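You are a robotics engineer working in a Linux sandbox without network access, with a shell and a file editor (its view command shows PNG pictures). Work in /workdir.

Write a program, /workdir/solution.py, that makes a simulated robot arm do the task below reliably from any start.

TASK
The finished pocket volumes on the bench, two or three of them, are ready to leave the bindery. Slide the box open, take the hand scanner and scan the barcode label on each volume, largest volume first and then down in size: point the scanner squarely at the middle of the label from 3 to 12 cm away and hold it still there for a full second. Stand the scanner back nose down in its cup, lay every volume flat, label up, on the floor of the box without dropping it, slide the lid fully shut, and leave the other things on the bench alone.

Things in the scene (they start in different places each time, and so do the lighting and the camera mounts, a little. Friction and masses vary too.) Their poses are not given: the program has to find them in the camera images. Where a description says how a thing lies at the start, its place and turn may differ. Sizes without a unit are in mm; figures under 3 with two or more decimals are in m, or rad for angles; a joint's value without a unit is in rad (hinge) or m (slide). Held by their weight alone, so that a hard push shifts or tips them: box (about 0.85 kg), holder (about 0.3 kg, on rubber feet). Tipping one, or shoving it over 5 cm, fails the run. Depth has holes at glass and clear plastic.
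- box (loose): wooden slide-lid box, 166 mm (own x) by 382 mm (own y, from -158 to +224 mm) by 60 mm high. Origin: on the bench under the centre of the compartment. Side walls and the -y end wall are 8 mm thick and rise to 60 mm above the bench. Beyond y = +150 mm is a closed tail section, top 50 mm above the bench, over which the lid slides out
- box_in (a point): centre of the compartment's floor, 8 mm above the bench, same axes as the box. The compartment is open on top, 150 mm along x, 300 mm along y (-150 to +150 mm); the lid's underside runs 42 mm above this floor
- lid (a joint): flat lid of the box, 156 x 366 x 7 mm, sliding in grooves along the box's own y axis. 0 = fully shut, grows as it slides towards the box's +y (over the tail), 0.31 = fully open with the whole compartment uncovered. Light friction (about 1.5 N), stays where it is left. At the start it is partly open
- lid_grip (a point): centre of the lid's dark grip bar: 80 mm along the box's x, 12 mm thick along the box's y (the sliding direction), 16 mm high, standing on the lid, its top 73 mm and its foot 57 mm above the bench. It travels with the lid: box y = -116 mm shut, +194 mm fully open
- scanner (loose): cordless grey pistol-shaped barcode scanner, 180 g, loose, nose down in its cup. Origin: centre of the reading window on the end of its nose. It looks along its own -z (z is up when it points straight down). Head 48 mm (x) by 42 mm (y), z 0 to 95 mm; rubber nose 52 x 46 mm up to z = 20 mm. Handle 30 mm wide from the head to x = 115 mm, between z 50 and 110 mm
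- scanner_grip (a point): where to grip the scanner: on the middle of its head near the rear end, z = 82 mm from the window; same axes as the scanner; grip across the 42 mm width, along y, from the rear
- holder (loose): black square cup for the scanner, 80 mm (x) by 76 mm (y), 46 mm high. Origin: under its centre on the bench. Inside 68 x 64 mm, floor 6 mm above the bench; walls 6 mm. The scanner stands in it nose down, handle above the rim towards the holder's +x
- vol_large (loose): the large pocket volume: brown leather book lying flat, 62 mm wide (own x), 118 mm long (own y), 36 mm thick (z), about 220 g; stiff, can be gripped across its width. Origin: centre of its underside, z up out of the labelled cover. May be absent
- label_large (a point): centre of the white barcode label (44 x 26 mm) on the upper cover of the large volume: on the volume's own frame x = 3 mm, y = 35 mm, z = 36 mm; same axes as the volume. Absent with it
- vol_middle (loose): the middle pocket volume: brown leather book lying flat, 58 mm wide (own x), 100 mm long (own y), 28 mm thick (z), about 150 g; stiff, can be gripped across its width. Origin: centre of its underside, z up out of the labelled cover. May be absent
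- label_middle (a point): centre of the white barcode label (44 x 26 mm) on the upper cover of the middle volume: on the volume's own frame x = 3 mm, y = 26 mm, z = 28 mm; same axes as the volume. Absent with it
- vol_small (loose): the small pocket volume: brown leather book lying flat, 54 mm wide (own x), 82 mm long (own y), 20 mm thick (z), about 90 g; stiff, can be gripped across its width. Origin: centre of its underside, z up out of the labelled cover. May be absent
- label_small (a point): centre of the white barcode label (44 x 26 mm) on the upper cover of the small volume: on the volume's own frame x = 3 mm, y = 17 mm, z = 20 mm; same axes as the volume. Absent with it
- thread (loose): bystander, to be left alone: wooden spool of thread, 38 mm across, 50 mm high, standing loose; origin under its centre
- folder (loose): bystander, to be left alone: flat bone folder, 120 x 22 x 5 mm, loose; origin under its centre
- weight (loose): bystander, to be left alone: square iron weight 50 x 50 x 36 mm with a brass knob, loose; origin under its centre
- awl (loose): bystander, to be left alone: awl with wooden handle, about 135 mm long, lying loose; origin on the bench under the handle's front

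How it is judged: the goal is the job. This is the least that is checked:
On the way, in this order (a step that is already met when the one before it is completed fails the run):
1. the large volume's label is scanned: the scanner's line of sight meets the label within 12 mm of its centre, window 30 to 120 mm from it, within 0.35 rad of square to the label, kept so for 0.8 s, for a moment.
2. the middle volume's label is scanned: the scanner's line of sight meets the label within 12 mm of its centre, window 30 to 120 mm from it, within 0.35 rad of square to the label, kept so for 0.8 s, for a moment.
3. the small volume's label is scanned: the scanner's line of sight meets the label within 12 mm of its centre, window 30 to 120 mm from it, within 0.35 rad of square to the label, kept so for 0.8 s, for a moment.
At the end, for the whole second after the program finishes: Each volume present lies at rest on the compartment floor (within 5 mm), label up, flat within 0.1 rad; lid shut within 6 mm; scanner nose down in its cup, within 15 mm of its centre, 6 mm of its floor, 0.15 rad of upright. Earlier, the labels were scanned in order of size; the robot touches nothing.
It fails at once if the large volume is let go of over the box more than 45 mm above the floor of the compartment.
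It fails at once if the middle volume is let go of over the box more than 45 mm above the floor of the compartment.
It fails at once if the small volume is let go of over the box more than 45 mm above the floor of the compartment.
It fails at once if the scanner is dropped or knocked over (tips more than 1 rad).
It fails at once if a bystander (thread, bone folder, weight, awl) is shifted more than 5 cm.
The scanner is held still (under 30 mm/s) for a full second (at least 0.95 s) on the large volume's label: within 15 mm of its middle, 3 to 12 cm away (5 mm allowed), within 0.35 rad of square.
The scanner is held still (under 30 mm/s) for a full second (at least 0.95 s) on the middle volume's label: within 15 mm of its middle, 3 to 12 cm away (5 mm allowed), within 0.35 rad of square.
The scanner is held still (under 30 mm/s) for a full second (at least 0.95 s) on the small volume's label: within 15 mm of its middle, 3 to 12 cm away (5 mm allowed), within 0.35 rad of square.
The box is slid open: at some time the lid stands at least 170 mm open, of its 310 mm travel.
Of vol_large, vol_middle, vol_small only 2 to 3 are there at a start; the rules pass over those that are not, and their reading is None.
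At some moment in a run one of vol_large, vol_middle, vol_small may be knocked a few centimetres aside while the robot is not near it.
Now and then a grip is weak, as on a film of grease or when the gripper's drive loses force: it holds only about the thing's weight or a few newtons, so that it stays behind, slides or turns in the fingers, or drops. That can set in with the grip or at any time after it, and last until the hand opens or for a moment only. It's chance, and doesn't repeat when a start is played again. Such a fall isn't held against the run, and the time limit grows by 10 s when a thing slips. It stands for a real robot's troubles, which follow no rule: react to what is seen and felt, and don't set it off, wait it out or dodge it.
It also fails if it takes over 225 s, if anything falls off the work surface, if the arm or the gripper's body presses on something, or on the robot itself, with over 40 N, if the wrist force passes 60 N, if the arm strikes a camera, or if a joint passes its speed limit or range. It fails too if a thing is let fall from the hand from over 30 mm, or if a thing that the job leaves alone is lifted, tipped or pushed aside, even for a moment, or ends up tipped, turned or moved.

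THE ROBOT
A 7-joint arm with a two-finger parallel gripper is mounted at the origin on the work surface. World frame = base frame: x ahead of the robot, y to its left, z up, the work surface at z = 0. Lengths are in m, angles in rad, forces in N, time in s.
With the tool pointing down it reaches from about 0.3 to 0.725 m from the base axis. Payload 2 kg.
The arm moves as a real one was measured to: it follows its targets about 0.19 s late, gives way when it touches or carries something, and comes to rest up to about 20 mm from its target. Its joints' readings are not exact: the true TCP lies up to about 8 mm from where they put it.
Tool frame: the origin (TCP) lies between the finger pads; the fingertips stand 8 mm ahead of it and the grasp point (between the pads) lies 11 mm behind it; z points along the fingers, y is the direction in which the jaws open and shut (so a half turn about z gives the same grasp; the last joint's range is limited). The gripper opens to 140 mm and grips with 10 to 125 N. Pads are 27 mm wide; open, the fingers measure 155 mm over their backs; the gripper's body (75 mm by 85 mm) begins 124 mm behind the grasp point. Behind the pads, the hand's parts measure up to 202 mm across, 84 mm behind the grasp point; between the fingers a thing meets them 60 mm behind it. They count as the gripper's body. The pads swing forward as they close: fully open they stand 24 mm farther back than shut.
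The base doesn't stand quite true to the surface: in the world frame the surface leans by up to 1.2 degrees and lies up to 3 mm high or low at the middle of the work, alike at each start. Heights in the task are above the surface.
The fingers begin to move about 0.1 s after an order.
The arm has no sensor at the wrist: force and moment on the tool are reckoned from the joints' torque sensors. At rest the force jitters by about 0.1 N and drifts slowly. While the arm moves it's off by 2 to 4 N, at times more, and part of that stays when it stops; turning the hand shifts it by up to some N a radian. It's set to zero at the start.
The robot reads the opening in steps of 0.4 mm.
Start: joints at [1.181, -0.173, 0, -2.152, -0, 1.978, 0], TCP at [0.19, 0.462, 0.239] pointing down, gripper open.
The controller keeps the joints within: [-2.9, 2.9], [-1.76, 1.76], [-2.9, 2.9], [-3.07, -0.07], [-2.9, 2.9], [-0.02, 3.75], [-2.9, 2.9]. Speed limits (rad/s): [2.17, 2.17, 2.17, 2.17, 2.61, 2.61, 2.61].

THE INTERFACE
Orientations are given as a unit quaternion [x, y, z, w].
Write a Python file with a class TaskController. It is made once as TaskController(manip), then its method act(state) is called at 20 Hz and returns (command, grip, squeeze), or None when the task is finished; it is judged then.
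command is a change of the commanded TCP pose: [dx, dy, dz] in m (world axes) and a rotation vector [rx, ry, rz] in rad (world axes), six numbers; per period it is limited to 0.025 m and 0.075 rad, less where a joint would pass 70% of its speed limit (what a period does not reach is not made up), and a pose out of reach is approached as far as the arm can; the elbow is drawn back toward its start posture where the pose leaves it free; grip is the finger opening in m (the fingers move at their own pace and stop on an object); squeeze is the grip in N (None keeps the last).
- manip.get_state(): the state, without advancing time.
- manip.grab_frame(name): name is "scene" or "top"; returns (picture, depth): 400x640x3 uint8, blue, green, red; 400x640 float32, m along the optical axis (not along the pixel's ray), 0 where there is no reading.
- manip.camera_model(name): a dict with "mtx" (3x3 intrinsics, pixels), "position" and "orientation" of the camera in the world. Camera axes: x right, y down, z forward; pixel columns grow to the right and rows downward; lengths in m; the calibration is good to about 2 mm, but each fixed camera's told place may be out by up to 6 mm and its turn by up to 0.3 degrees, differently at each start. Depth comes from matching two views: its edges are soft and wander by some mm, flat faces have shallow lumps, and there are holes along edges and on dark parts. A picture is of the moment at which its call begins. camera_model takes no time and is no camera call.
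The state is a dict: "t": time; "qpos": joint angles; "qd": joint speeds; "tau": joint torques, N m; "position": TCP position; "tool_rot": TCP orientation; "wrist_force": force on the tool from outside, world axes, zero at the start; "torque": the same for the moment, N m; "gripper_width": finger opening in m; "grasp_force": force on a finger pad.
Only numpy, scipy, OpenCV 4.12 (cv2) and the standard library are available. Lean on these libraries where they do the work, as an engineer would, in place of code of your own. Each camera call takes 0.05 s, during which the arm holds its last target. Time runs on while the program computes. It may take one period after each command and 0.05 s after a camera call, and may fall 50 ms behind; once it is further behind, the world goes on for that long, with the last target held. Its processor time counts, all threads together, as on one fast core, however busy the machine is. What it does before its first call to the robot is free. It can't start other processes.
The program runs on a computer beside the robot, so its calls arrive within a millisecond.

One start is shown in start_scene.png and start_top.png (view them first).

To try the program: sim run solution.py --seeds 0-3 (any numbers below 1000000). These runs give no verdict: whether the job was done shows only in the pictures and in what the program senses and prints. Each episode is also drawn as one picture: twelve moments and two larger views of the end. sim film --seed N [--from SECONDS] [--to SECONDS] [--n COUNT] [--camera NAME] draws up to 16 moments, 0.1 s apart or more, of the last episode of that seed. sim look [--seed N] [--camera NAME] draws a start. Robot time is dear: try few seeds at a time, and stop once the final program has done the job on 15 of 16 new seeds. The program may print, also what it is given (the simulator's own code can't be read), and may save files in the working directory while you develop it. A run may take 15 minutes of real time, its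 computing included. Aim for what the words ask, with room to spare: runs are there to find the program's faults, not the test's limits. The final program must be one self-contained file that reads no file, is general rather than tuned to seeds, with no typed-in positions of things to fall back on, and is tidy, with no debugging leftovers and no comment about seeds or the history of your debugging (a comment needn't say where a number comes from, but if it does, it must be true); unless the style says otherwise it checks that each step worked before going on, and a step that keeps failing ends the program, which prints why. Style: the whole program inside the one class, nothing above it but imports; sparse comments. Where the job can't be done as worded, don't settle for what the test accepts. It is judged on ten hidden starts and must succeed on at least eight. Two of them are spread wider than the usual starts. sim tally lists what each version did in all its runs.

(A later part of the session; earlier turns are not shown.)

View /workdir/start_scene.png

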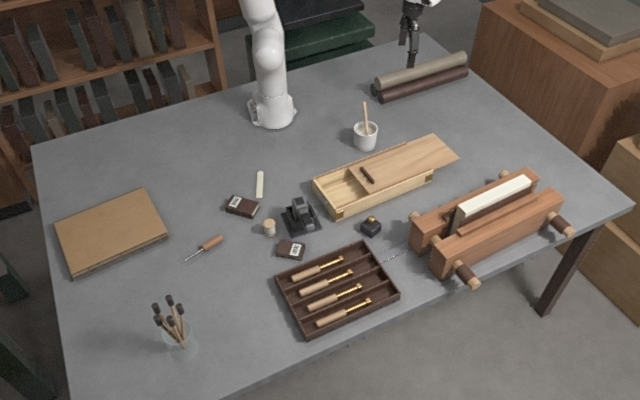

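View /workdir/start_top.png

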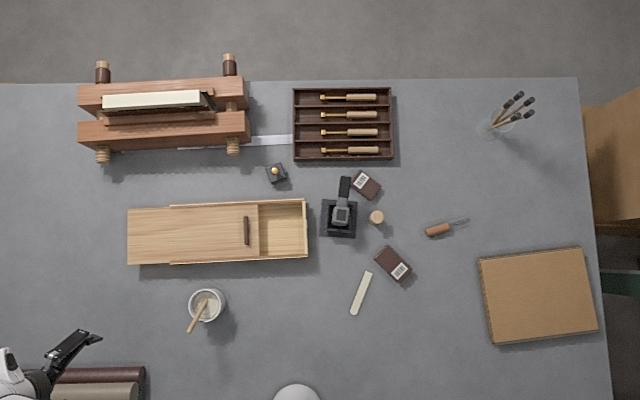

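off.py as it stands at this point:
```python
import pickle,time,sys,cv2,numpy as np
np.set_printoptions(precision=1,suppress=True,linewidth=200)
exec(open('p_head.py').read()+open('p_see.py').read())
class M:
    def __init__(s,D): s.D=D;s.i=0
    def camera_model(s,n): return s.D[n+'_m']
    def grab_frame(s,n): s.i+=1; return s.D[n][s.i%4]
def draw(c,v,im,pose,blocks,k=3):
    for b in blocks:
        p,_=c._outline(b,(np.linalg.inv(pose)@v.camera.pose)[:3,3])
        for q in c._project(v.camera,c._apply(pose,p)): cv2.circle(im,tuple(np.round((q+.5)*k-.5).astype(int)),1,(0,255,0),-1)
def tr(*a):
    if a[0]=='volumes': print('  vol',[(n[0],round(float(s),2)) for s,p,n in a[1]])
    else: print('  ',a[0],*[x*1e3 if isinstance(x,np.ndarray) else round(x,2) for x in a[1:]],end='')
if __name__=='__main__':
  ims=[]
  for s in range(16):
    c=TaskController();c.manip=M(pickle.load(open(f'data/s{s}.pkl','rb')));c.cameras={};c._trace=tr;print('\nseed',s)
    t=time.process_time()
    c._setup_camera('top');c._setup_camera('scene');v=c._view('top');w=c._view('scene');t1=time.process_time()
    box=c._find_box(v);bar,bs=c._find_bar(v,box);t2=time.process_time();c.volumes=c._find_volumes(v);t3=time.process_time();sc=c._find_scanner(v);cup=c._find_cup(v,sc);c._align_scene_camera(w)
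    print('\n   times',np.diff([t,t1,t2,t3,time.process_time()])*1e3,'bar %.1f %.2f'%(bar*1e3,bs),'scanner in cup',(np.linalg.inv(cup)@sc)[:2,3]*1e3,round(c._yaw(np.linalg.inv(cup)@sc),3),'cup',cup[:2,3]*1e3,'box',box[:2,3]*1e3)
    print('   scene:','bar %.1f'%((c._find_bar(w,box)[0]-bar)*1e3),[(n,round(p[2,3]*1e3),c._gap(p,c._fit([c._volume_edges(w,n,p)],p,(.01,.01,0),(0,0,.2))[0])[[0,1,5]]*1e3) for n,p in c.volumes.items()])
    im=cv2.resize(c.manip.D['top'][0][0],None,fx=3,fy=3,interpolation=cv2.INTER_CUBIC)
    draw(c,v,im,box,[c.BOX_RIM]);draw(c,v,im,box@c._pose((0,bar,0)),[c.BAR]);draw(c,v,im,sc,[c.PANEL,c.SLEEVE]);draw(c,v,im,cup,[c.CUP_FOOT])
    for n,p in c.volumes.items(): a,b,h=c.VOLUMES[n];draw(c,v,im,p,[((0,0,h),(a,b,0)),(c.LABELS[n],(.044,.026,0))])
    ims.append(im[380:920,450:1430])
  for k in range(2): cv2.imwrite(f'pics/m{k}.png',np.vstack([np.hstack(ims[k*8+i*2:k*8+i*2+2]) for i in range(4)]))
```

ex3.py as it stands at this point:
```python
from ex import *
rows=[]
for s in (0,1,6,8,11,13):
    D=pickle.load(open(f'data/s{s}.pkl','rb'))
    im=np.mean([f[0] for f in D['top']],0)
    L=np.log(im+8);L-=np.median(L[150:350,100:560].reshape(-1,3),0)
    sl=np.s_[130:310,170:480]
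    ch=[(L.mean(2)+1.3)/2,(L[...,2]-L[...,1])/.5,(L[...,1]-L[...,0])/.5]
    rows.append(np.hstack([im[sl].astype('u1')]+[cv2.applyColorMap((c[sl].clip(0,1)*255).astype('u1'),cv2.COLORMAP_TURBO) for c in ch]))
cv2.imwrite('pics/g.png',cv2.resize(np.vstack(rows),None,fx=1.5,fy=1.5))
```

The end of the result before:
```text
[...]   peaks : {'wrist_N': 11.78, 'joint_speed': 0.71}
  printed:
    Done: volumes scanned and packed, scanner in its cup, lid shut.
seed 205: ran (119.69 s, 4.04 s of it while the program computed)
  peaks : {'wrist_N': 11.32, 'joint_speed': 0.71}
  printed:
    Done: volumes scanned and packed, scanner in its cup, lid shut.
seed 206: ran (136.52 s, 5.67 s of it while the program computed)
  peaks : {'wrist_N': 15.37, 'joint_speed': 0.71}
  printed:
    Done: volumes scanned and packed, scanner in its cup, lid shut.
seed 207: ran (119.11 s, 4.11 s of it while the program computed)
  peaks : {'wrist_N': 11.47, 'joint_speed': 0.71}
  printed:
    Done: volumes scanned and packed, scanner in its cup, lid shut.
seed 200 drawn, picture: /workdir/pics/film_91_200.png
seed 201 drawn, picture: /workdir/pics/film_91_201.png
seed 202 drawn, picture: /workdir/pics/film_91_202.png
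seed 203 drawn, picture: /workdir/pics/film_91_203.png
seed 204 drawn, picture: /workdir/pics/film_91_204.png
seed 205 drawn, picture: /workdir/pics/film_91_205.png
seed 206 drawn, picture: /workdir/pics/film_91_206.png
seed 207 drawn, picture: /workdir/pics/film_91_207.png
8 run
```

```bash
cd /workdir; sim run solution.py --seeds 208-215 | tee f2.log | sed 's/(forces smo.*limit)//' | grep -v -e printed -e drawn; cat > cmp.py <<'E'
import re,subprocess,cv2,numpy as np,sys
for k,f in enumerate(sys.argv[1:]):
    ims=[]
    for s,p in re.findall(r'seed (\d+) drawn, picture: (\S+)',open(f).read()):
        o=subprocess.run(['sim','look','--seed',s,'--camera','top'],capture_output=True,text=True).stdout
        a=cv2.imread(re.search(r'/workdir\S+png',o)[0]);b=cv2.imread(p)[675:,:600]
        sift=cv2.SIFT_create();ka,da=sift.detectAndCompute(a,None);kb,db=sift.detectAndCompute(b,None)
        m=[x for x,y in cv2.BFMatcher().knnMatch(da,db,k=2) if x.distance<.8*y.distance]
        A,_=cv2.estimateAffine2D(np.float32([ka[x.queryIdx].pt for x in m]),np.float32([kb[x.trainIdx].pt for x in m]),ransacReprojThreshold=1)
        a=cv2.warpAffine(a,A,b.shape[1::-1]);ga,gb=a.mean(2),b.mean(2);ga*=np.median(gb)/np.median(ga)
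        im=np.hstack([b[130:370,20:520],np.dstack([ga,ga,gb]).clip(0,255).astype('u1')[130:370,20:520]]).copy();cv2.putText(im,s,(5,230),0,.6,(0,255,255),2);ims.append(im)
    cv2.imwrite(f'pics/m{k}.png',np.vstack([np.hstack(ims[i:i+2]) for i in range(0,8,2)]))
E
python3 cmp.py f1.log f2.log
```

View /workdir/pics/m0.png

View /workdir/pics/m1.png

```text
seed 208: ran (147.64 s, 6.44 s of it while the program computed)
  peaks : {'wrist_N': 11.64, 'joint_speed': 0.71}
    Done: volumes scanned and packed, scanner in its cup, lid shut.
seed 209: ran (133.33 s, 3.63 s of it while the program computed)
  peaks : {'wrist_N': 13.36, 'joint_speed': 0.71}
    Done: volumes scanned and packed, scanner in its cup, lid shut.
seed 210: ran (146.78 s, 6.28 s of it while the program computed)
  peaks : {'wrist_N': 11.97, 'joint_speed': 0.71}
    Done: volumes scanned and packed, scanner in its cup, lid shut.
seed 211: ran (141.06 s, 6.16 s of it while the program computed)
  peaks : {'wrist_N': 14.41, 'joint_speed': 0.7}
    Done: volumes scanned and packed, scanner in its cup, lid shut.
seed 212: ran (115.72 s, 4.32 s of it while the program computed)
  peaks : {'wrist_N': 11.07, 'joint_speed': 0.7}
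    Done: volumes scanned and packed, scanner in its cup, lid shut.
seed 213: ran (111.87 s, 5.57 s of it while the program computed)
  peaks : {'wrist_N': 12.55, 'joint_speed': 0.71}
    Done: volumes scanned and packed, scanner in its cup, lid shut.
seed 214: ran (126.61 s, 4.81 s of it while the program computed)
  peaks : {'wrist_N': 12.07, 'joint_speed': 0.71}
    Done: volumes scanned and packed, scanner in its cup, lid shut.
seed 215: ran (111.57 s, 5.17 s of it while the program computed)
  peaks : {'wrist_N': 11.59, 'joint_speed': 0.71}
    Done: volumes scanned and packed, scanner in its cup, lid shut.
8 run
```

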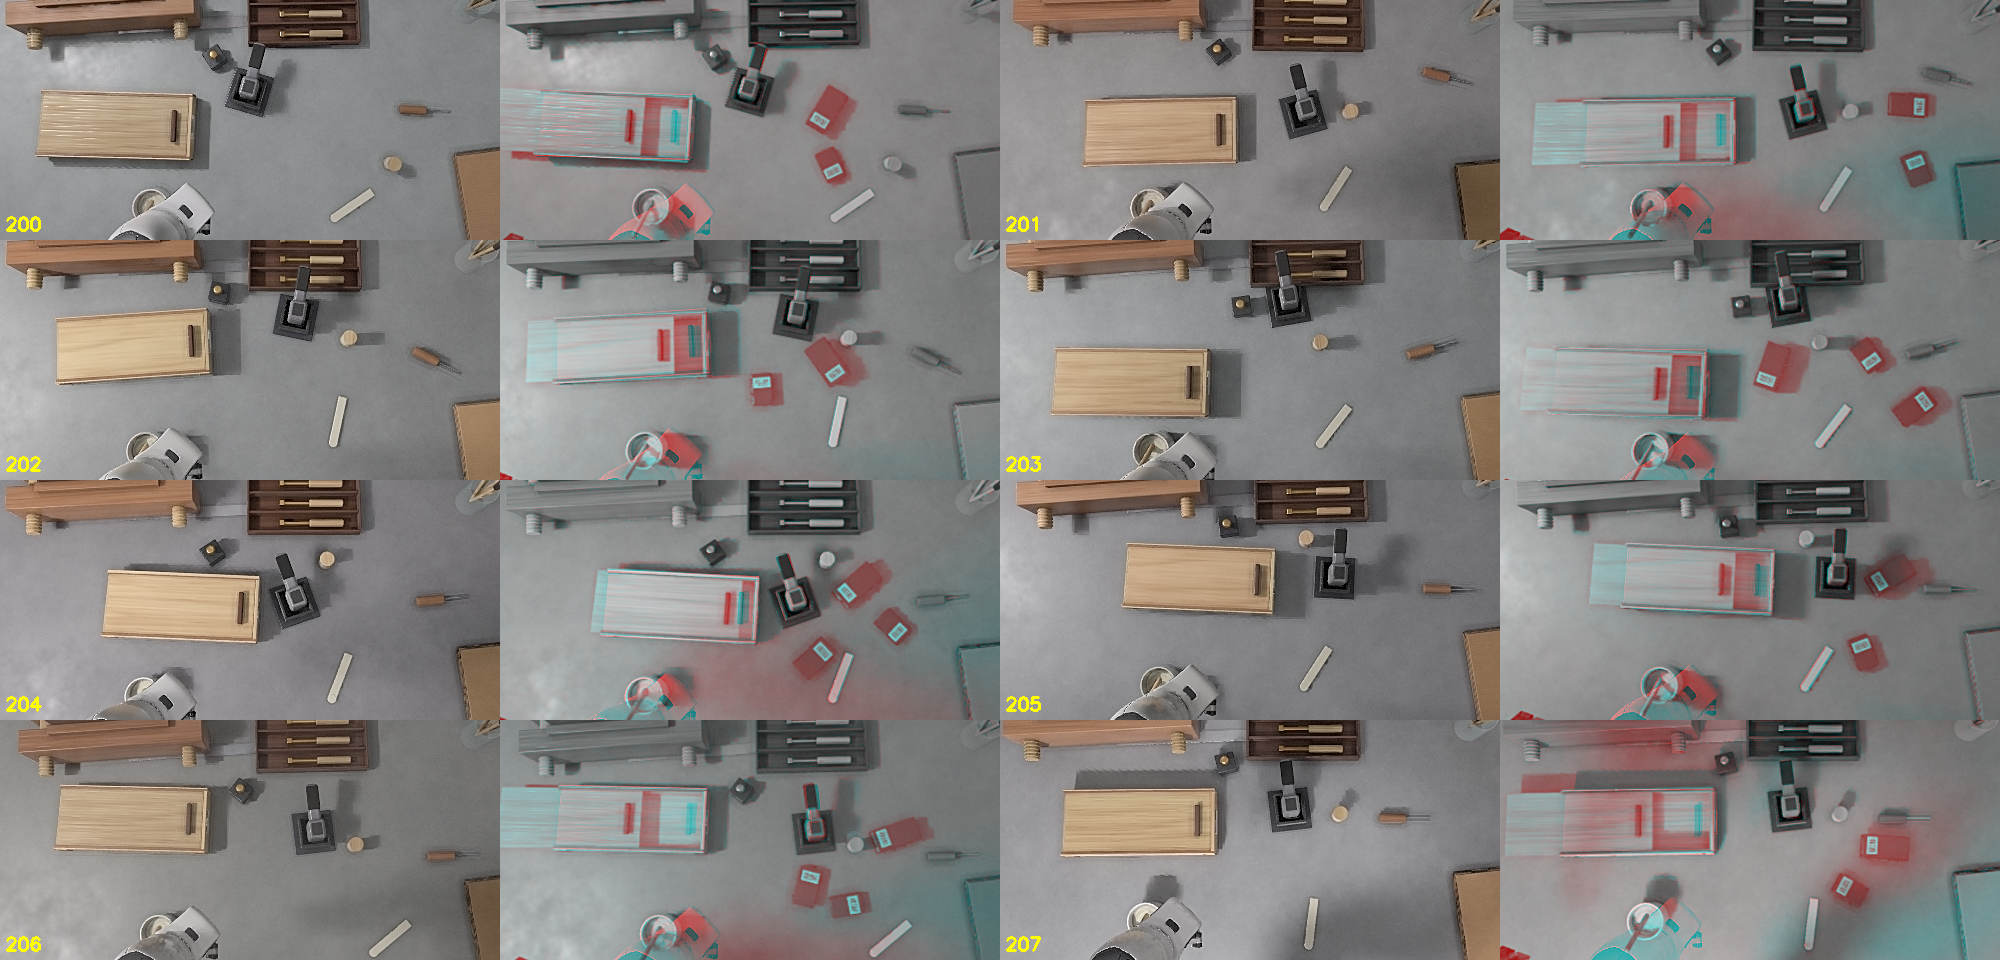

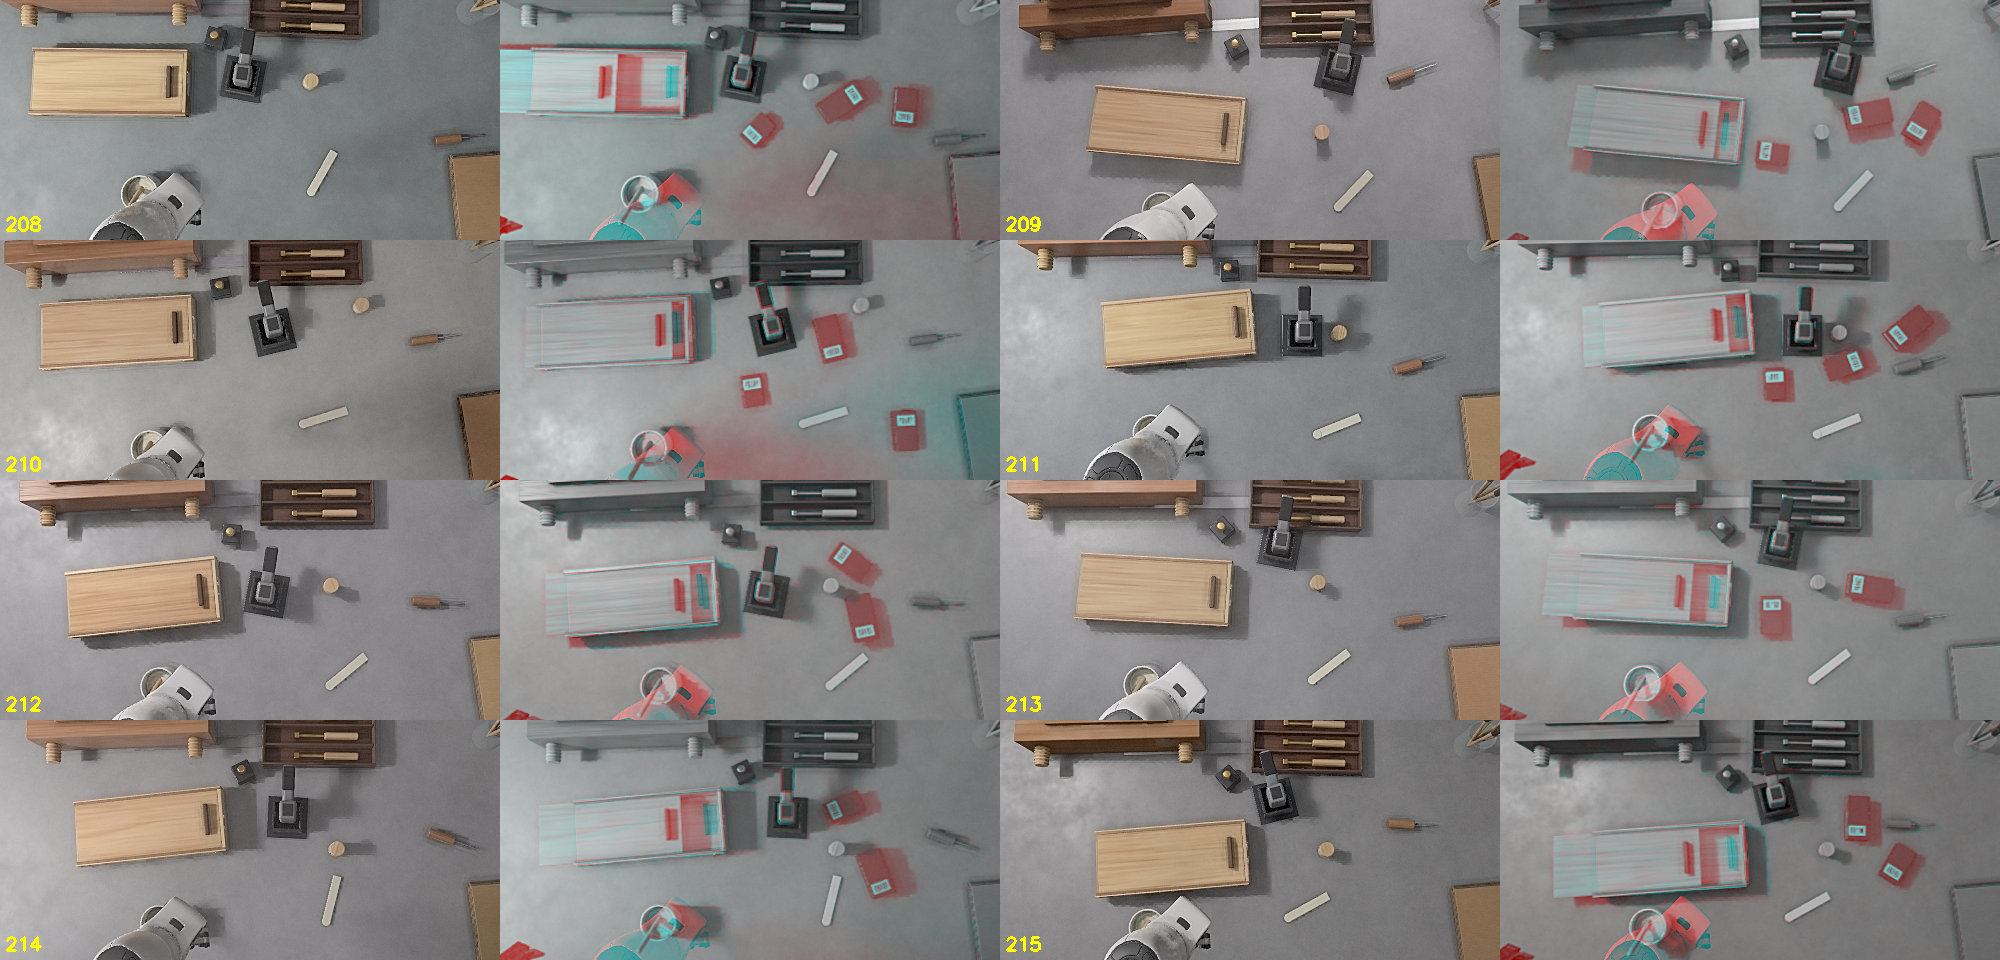

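```bash
cd /workdir; grep -nE '_trace|seed|open\(|pickle|TODO' solution.py; grep -nE '^\S' solution.py; grep -nE '^\s+# ' solution.py | tail -16; python3 -m py_compile solution.py && echo ok; sim tally | tail -8; sim film --seed 209 --from 41 --to 118 --n 16
```

View /workdir/pics/film_91_204.png

```text
1:from itertools import product
2:from types import SimpleNamespace
4:import cv2
5:import numpy as np
6:from scipy import ndimage
7:from scipy.optimize import differential_evolution
8:from scipy.spatial.transform import Rotation
11:class TaskController:
27:    # Blocks are (centre, size) or (centre, size, dz/dx), each in its thing's own frame.
40:    # One finger, from the face of its pad outwards.
45:    # The share of each of the latest commands that the arm has yet to carry out.
47:    # With the hand drawn in to here, the top camera sees the whole work area.
80:    # The job
186:    # The lid
207:        # The fingers slant outwards if the bar's travel ends near the edge of the arm's reach.
230:    # The scanner
369:    # The volumes
491:    # The hand
541:    # Motion
573:            # The shorter way round might run into the last joint's limit.
636:    # Geometry
694:    # Cameras
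761:    # Model fitting
830:    # Finding things
ok
version 6, dev.py: 2 runs, on seeds 0-1; peak wrist force 52 N, highest fall 0 mm, largest shift of a thing to be left alone 0 mm
version 7, dev.py: 1 runs, on seeds 0; peak wrist force 2 N, highest fall 0 mm, largest shift of a thing to be left alone 0 mm
version 8, dev.py: 4 runs, on seeds 0-3; peak wrist force 13 N, highest fall 0 mm, largest shift of a thing to be left alone 0 mm
version 9, dev.py: 4 runs, on seeds 4-7; peak wrist force 12 N, highest fall 32 mm, largest shift of a thing to be left alone 0 mm
version 10, dev.py: 4 runs, on seeds 7-10; peak wrist force 16 N, highest fall 64 mm, largest shift of a thing to be left alone 2 mm
version 11, dev.py: 3 runs, on seeds 7-9; peak wrist force 15 N, highest fall 44 mm, largest shift of a thing to be left alone 0 mm
version 12, dev.py: 4 runs, on seeds 113,116,125,127; peak wrist force 13 N, highest fall 0 mm, largest shift of a thing to be left alone 0 mm
version 13, solution.py as it stands: 16 runs, on seeds 200-215; peak wrist force 15 N, highest fall 0 mm, largest shift of a thing to be left alone 10 mm
picture: /workdir/pics/part_3_209.png
```

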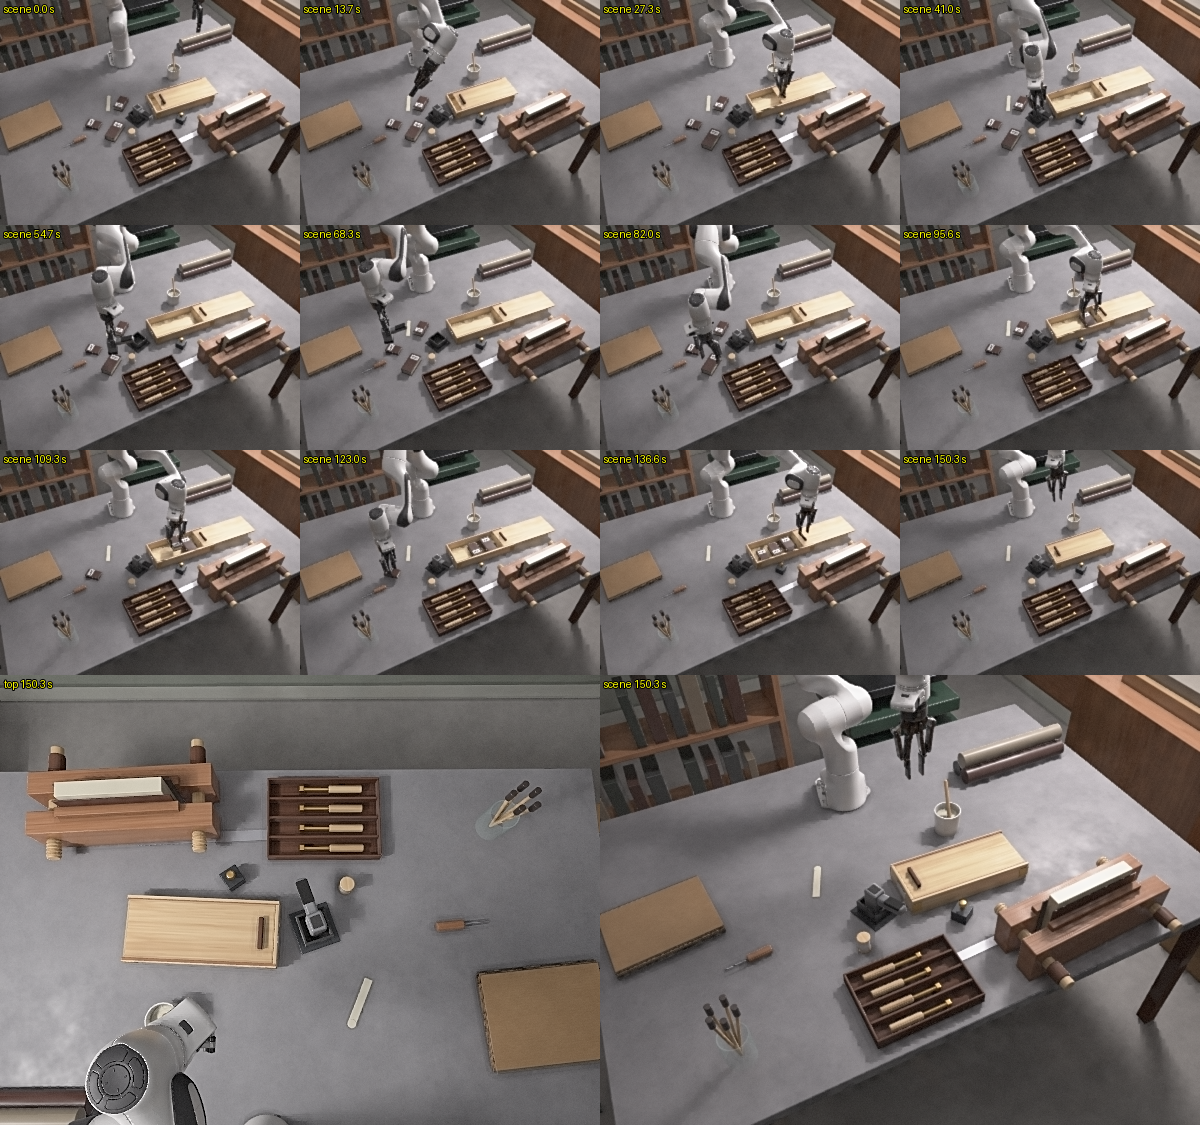

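```bash
cd /workdir; cat > cmp2.py <<'E'
import re,subprocess,cv2,numpy as np,sys
ims=[]
for s,p in re.findall(r'seed (\d+) drawn, picture: (\S+)',''.join(open(f).read() for f in sys.argv[1:])):
    o=subprocess.run(['sim','look','--seed',s,'--camera','top'],capture_output=True,text=True).stdout
    a=cv2.imread(re.search(r'/workdir\S+png',o)[0]);b=cv2.imread(p)[675:,:600]
    sift=cv2.SIFT_create();ka,da=sift.detectAndCompute(a,None);kb,db=sift.detectAndCompute(b,None)
    m=[x for x,y in cv2.BFMatcher().knnMatch(da,db,k=2) if x.distance<.8*y.distance]
    A,_=cv2.estimateAffine2D(np.float32([ka[x.queryIdx].pt for x in m]),np.float32([kb[x.trainIdx].pt for x in m]),ransacReprojThreshold=1)
    a=cv2.warpAffine(a,A,b.shape[1::-1])
    w=b[...,2].astype(int)-b[...,0];w=w-np.median(w[150:350,200:450]);n,l,st,ce=cv2.connectedComponentsWithStats((w>10).astype('u1'));out=[]
    for (x,y,W,H,ar),c in zip(st,ce):
        if 25<ar<700 and 200<c[0]<500 and 165<c[1]<370:
            r=cv2.matchTemplate(a[y-8:y+H+8,x-8:x+W+8],b[y:y+H,x:x+W],cv2.TM_CCOEFF_NORMED);d=np.subtract(cv2.minMaxLoc(r)[3],8);out.append((int(c[0]),int(c[1]),*d.tolist()))
            if np.hypot(*d)>1.5:
                X,Y=c.astype(int);ims.append(cv2.resize(np.hstack([i[Y-50:Y+50,X-50:X+50] for i in(a,b)]),None,fx=5,fy=5))
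    print(s,out)
if ims: cv2.imwrite('pics/g.png',np.vstack(ims))
E
python3 cmp2.py f1.log f2.log
```

```text
200 [(232, 184, 0, 0), (432, 239, 0, 0), (412, 293, 0, 0), (371, 335, 0, 0)]
201 [(236, 178, 0, 0), (455, 204, 0, 0), (370, 240, 0, 0), (355, 318, 0, 1)]
202 [(237, 179, 0, 0), (368, 227, 0, 0), (445, 245, 0, 0), (357, 311, 0, -1)]
203 [(259, 193, -1, 0), (339, 231, -1, 0), (439, 241, -1, 0), (353, 316, -1, 0)]
204 [(229, 199, 0, 0), (346, 209, 0, 0), (449, 249, 1, 0), (359, 327, 1, 0)]
205 [(246, 172, 0, 0), (325, 188, 1, 0), (456, 238, 1, 0), (335, 318, 2, 0)]
206 [(259, 197, 0, 0), (375, 254, 0, 0), (460, 265, 1, 0), (409, 348, 1, 0)]
207 [(244, 169, 0, 0), (359, 223, 0, 0), (412, 227, 0, 0), (330, 332, 0, 1)]
208 [(330, 210, 0, 0), (467, 269, 0, 0), (341, 302, 0, 0)]
209 [(254, 172, 0, 0), (420, 205, 0, 0), (341, 262, 0, 0), (372, 320, 0, -1)]
210 [(238, 174, 0, 0), (380, 194, 0, 0), (443, 229, 0, 0), (343, 307, -1, 0)]
211 [(358, 222, 0, 0), (427, 256, 0, 0), (356, 315, 0, 0)]
212 [(249, 181, 0, 0), (350, 235, 0, 0), (445, 251, 0, 0), (366, 321, 1, 0)]
213 [(240, 175, 0, 0), (337, 232, 0, 0), (429, 270, 1, 0), (348, 316, 1, -1)]
214 [(260, 178, 0, 0), (460, 246, 0, 0), (356, 258, 0, 0), (350, 309, 0, 0)]
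215 [(246, 183, 0, 0), (420, 233, -3, 0), (345, 259, 1, 0), (326, 316, 2, -1)]
```

View /workdir/pics/g.png

```bash
cd /workdir; p=$(sim film --seed 215 --from 0 --to 80 --n 16 | grep -o '/workdir.*png'); python3 - <<E
import cv2,numpy as np
a=cv2.imread("$p");print(a.shape);h,w=a.shape[0]//4,a.shape[1]//4
T=[a[i*h:(i+1)*h,j*w:(j+1)*w] for i in range(4) for j in range(4)]
O=[]
for t in T:
    c=cv2.resize(t[int(h*.4):int(h*.75),int(w*.2):int(w*.5)],None,fx=5,fy=5,interpolation=cv2.INTER_CUBIC);c[:16,:90]=t[:16,:90];O.append(c)
cv2.imwrite('pics/m0.png',np.vstack([np.hstack(O[i:i+4]) for i in range(0,16,4)]))
E
```

View /workdir/pics/m0.png

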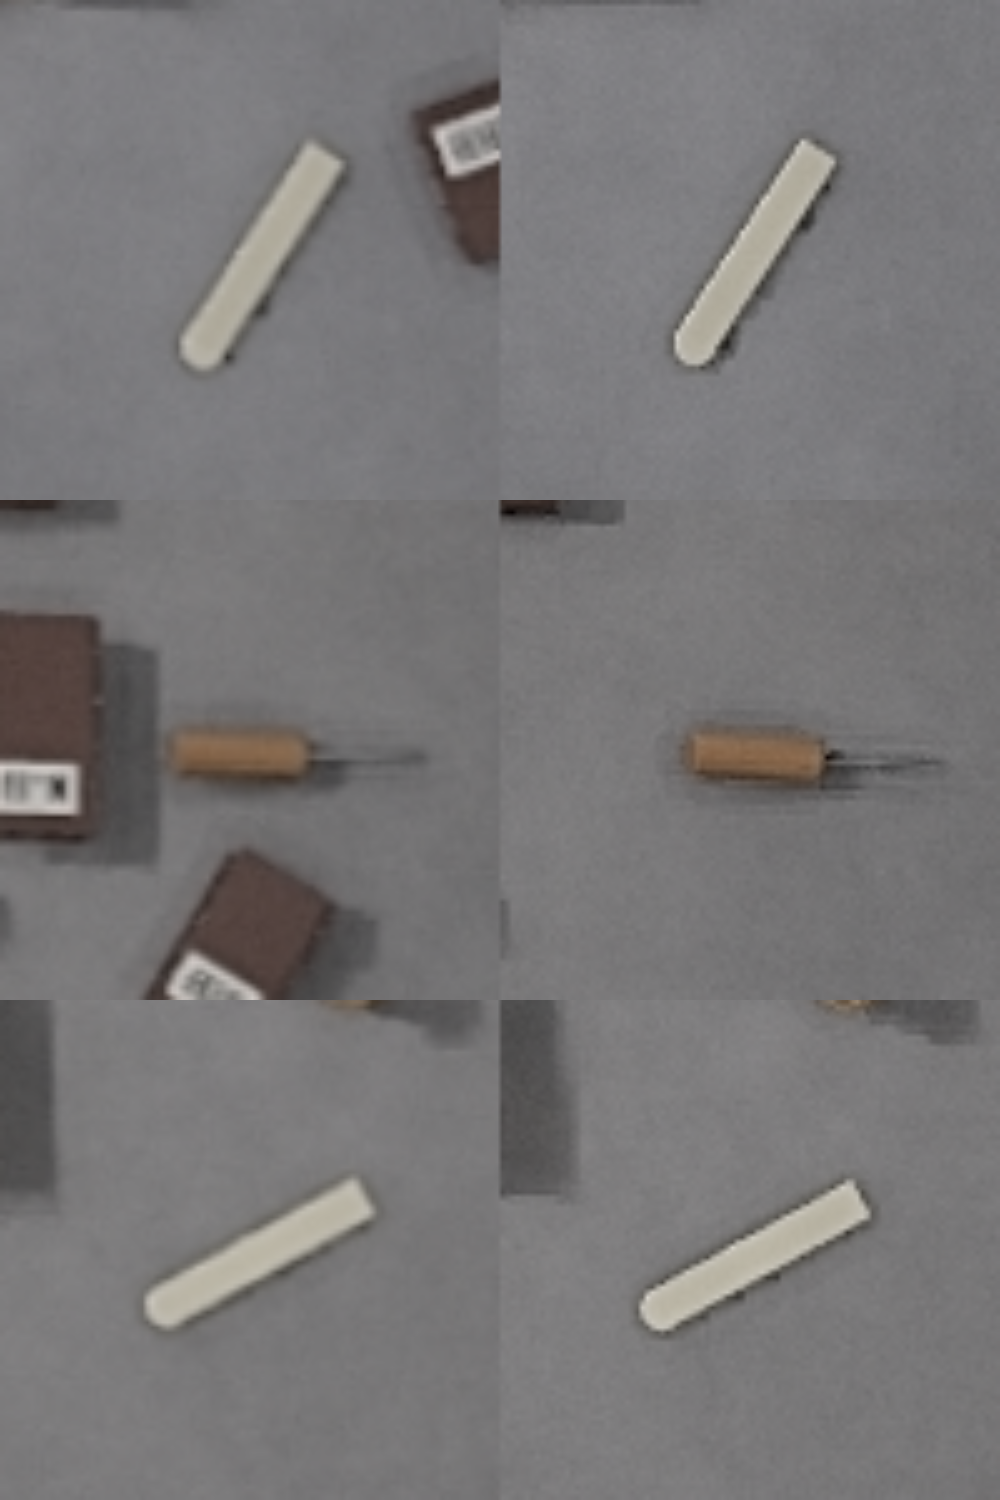

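```text
(900, 1200, 3)
```

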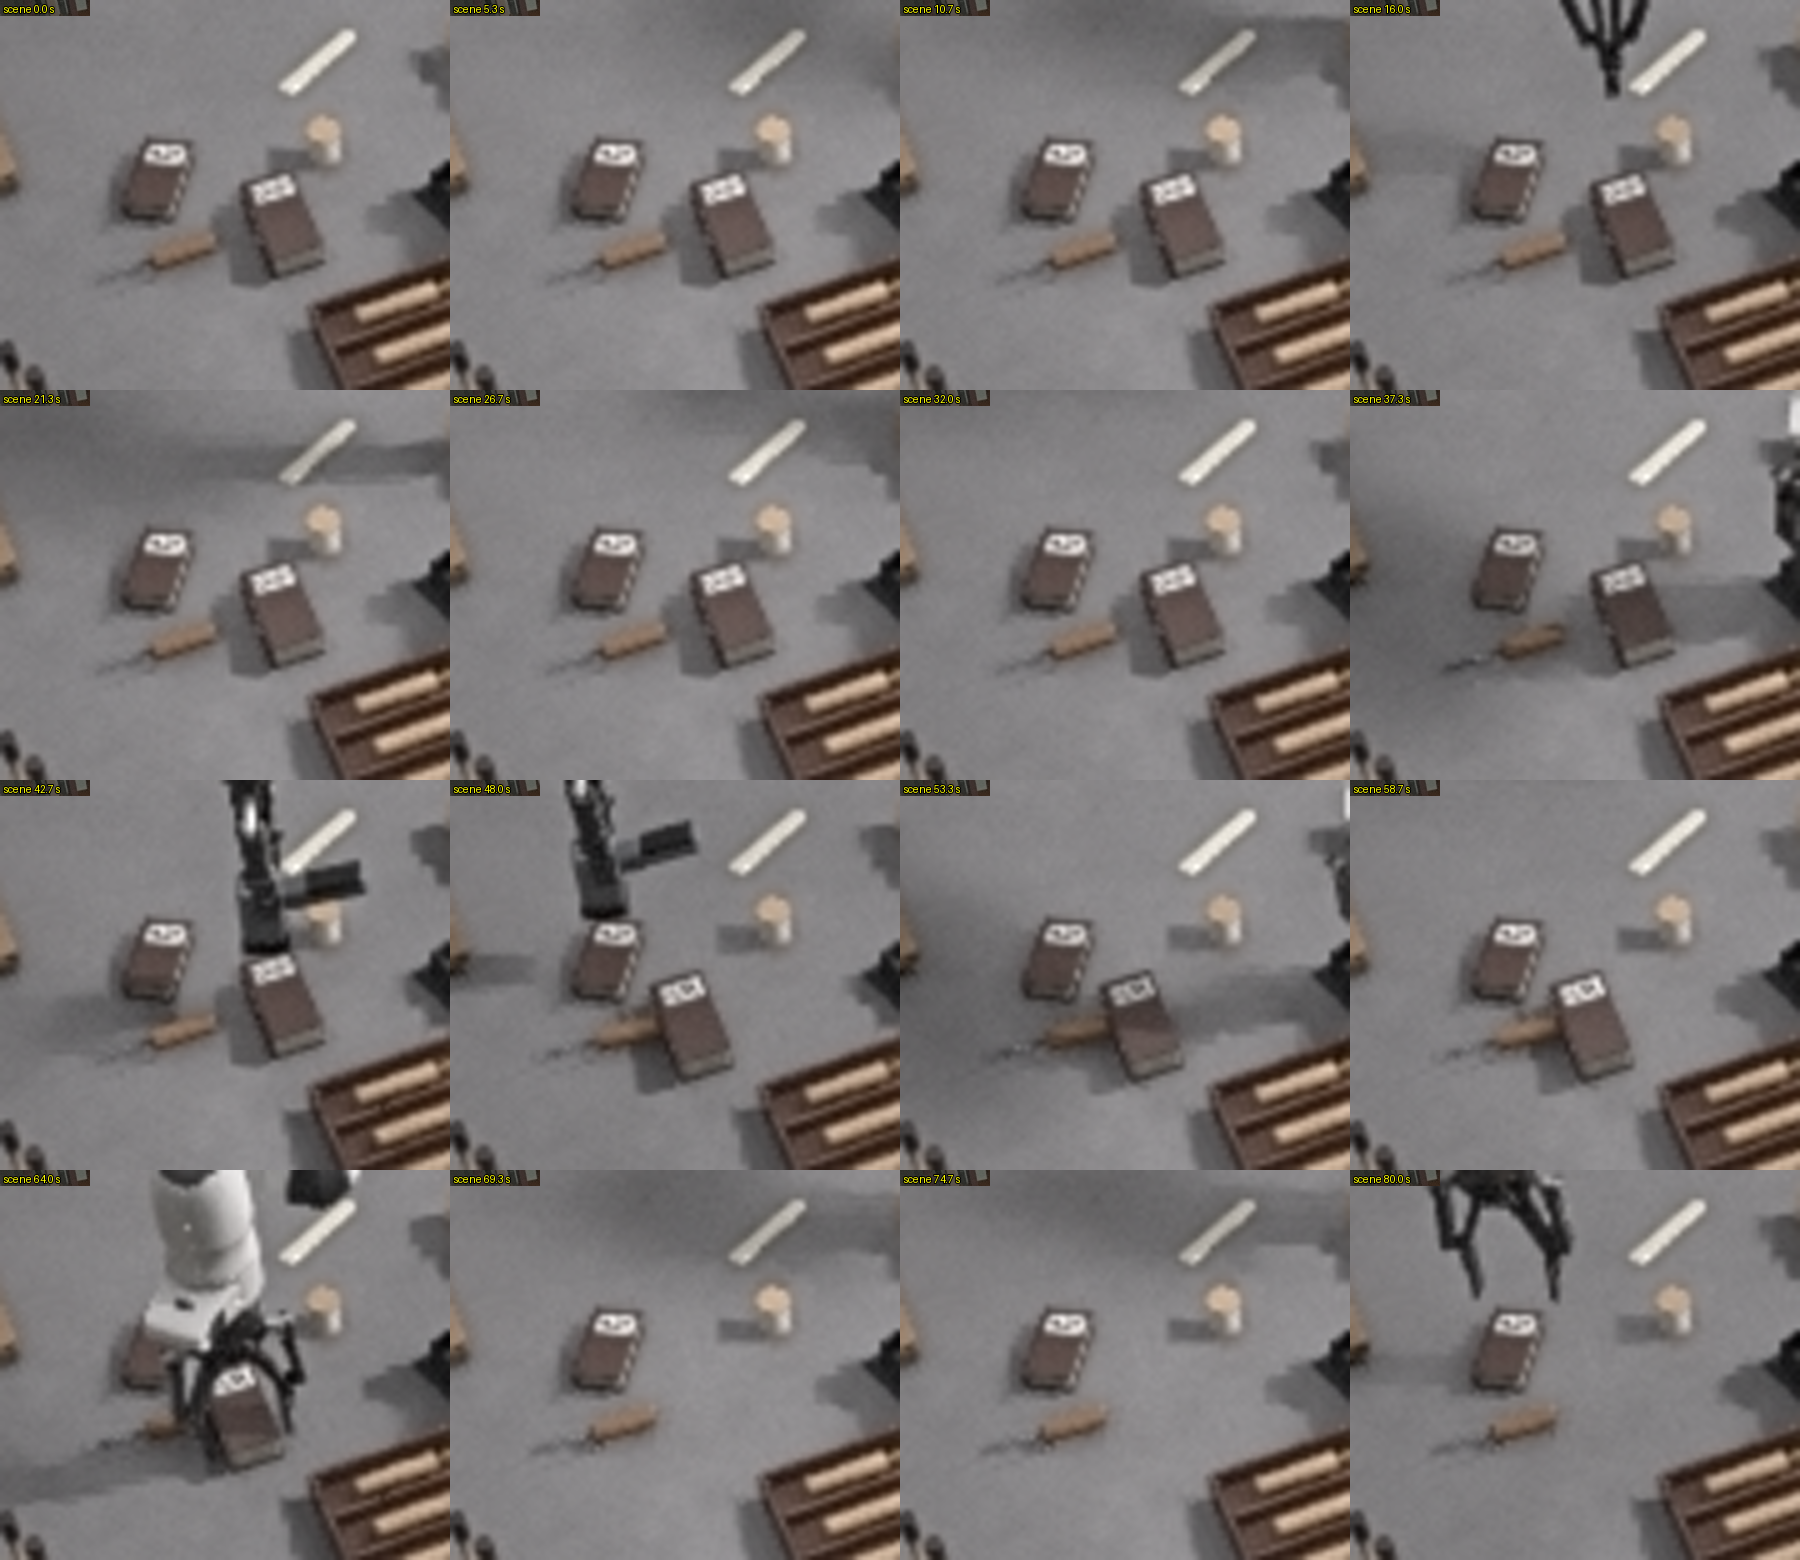

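```bash
cd /workdir && python3 -m py_compile solution.py && wc -l solution.py && head -12 solution.py && grep -niE "seed|debug|open\(|imwrite" solution.py; sim tally | tail -40
```

```text
1028 solution.py
from itertools import product
from types import SimpleNamespace

import cv2
import numpy as np
from scipy import ndimage
from scipy.optimize import differential_evolution
from scipy.spatial.transform import Rotation


class TaskController:
    """Opens the box, scans the volumes, packs them and shuts the lid.
versions 1-1: 2 runs
version 2, cap.py: 56 runs, on seeds 0-15,100-139; peak wrist force 0 N, highest fall 0 mm, largest shift of a thing to be left alone 0 mm
version 3, exp1.py: 1 runs, on seeds 4; peak wrist force 5 N, highest fall 0 mm, largest shift of a thing to be left alone 0 mm
version 4, exp1.py: 1 runs, on seeds 4; peak wrist force 14 N, highest fall 0 mm, largest shift of a thing to be left alone 0 mm
version 5, exp1.py: 1 runs, on seeds 4; peak wrist force 15 N, highest fall 0 mm, largest shift of a thing to be left alone 0 mm
version 6, dev.py: 2 runs, on seeds 0-1; peak wrist force 52 N, highest fall 0 mm, largest shift of a thing to be left alone 0 mm
version 7, dev.py: 1 runs, on seeds 0; peak wrist force 2 N, highest fall 0 mm, largest shift of a thing to be left alone 0 mm
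version 8, dev.py: 4 runs, on seeds 0-3; peak wrist force 13 N, highest fall 0 mm, largest shift of a thing to be left alone 0 mm
version 9, dev.py: 4 runs, on seeds 4-7; peak wrist force 12 N, highest fall 32 mm, largest shift of a thing to be left alone 0 mm
version 10, dev.py: 4 runs, on seeds 7-10; peak wrist force 16 N, highest fall 64 mm, largest shift of a thing to be left alone 2 mm
version 11, dev.py: 3 runs, on seeds 7-9; peak wrist force 15 N, highest fall 44 mm, largest shift of a thing to be left alone 0 mm
version 12, dev.py: 4 runs, on seeds 113,116,125,127; peak wrist force 13 N, highest fall 0 mm, largest shift of a thing to be left alone 0 mm
version 13, solution.py as it stands: 16 runs, on seeds 200-215; peak wrist force 15 N, highest fall 0 mm, largest shift of a thing to be left alone 10 mm
```

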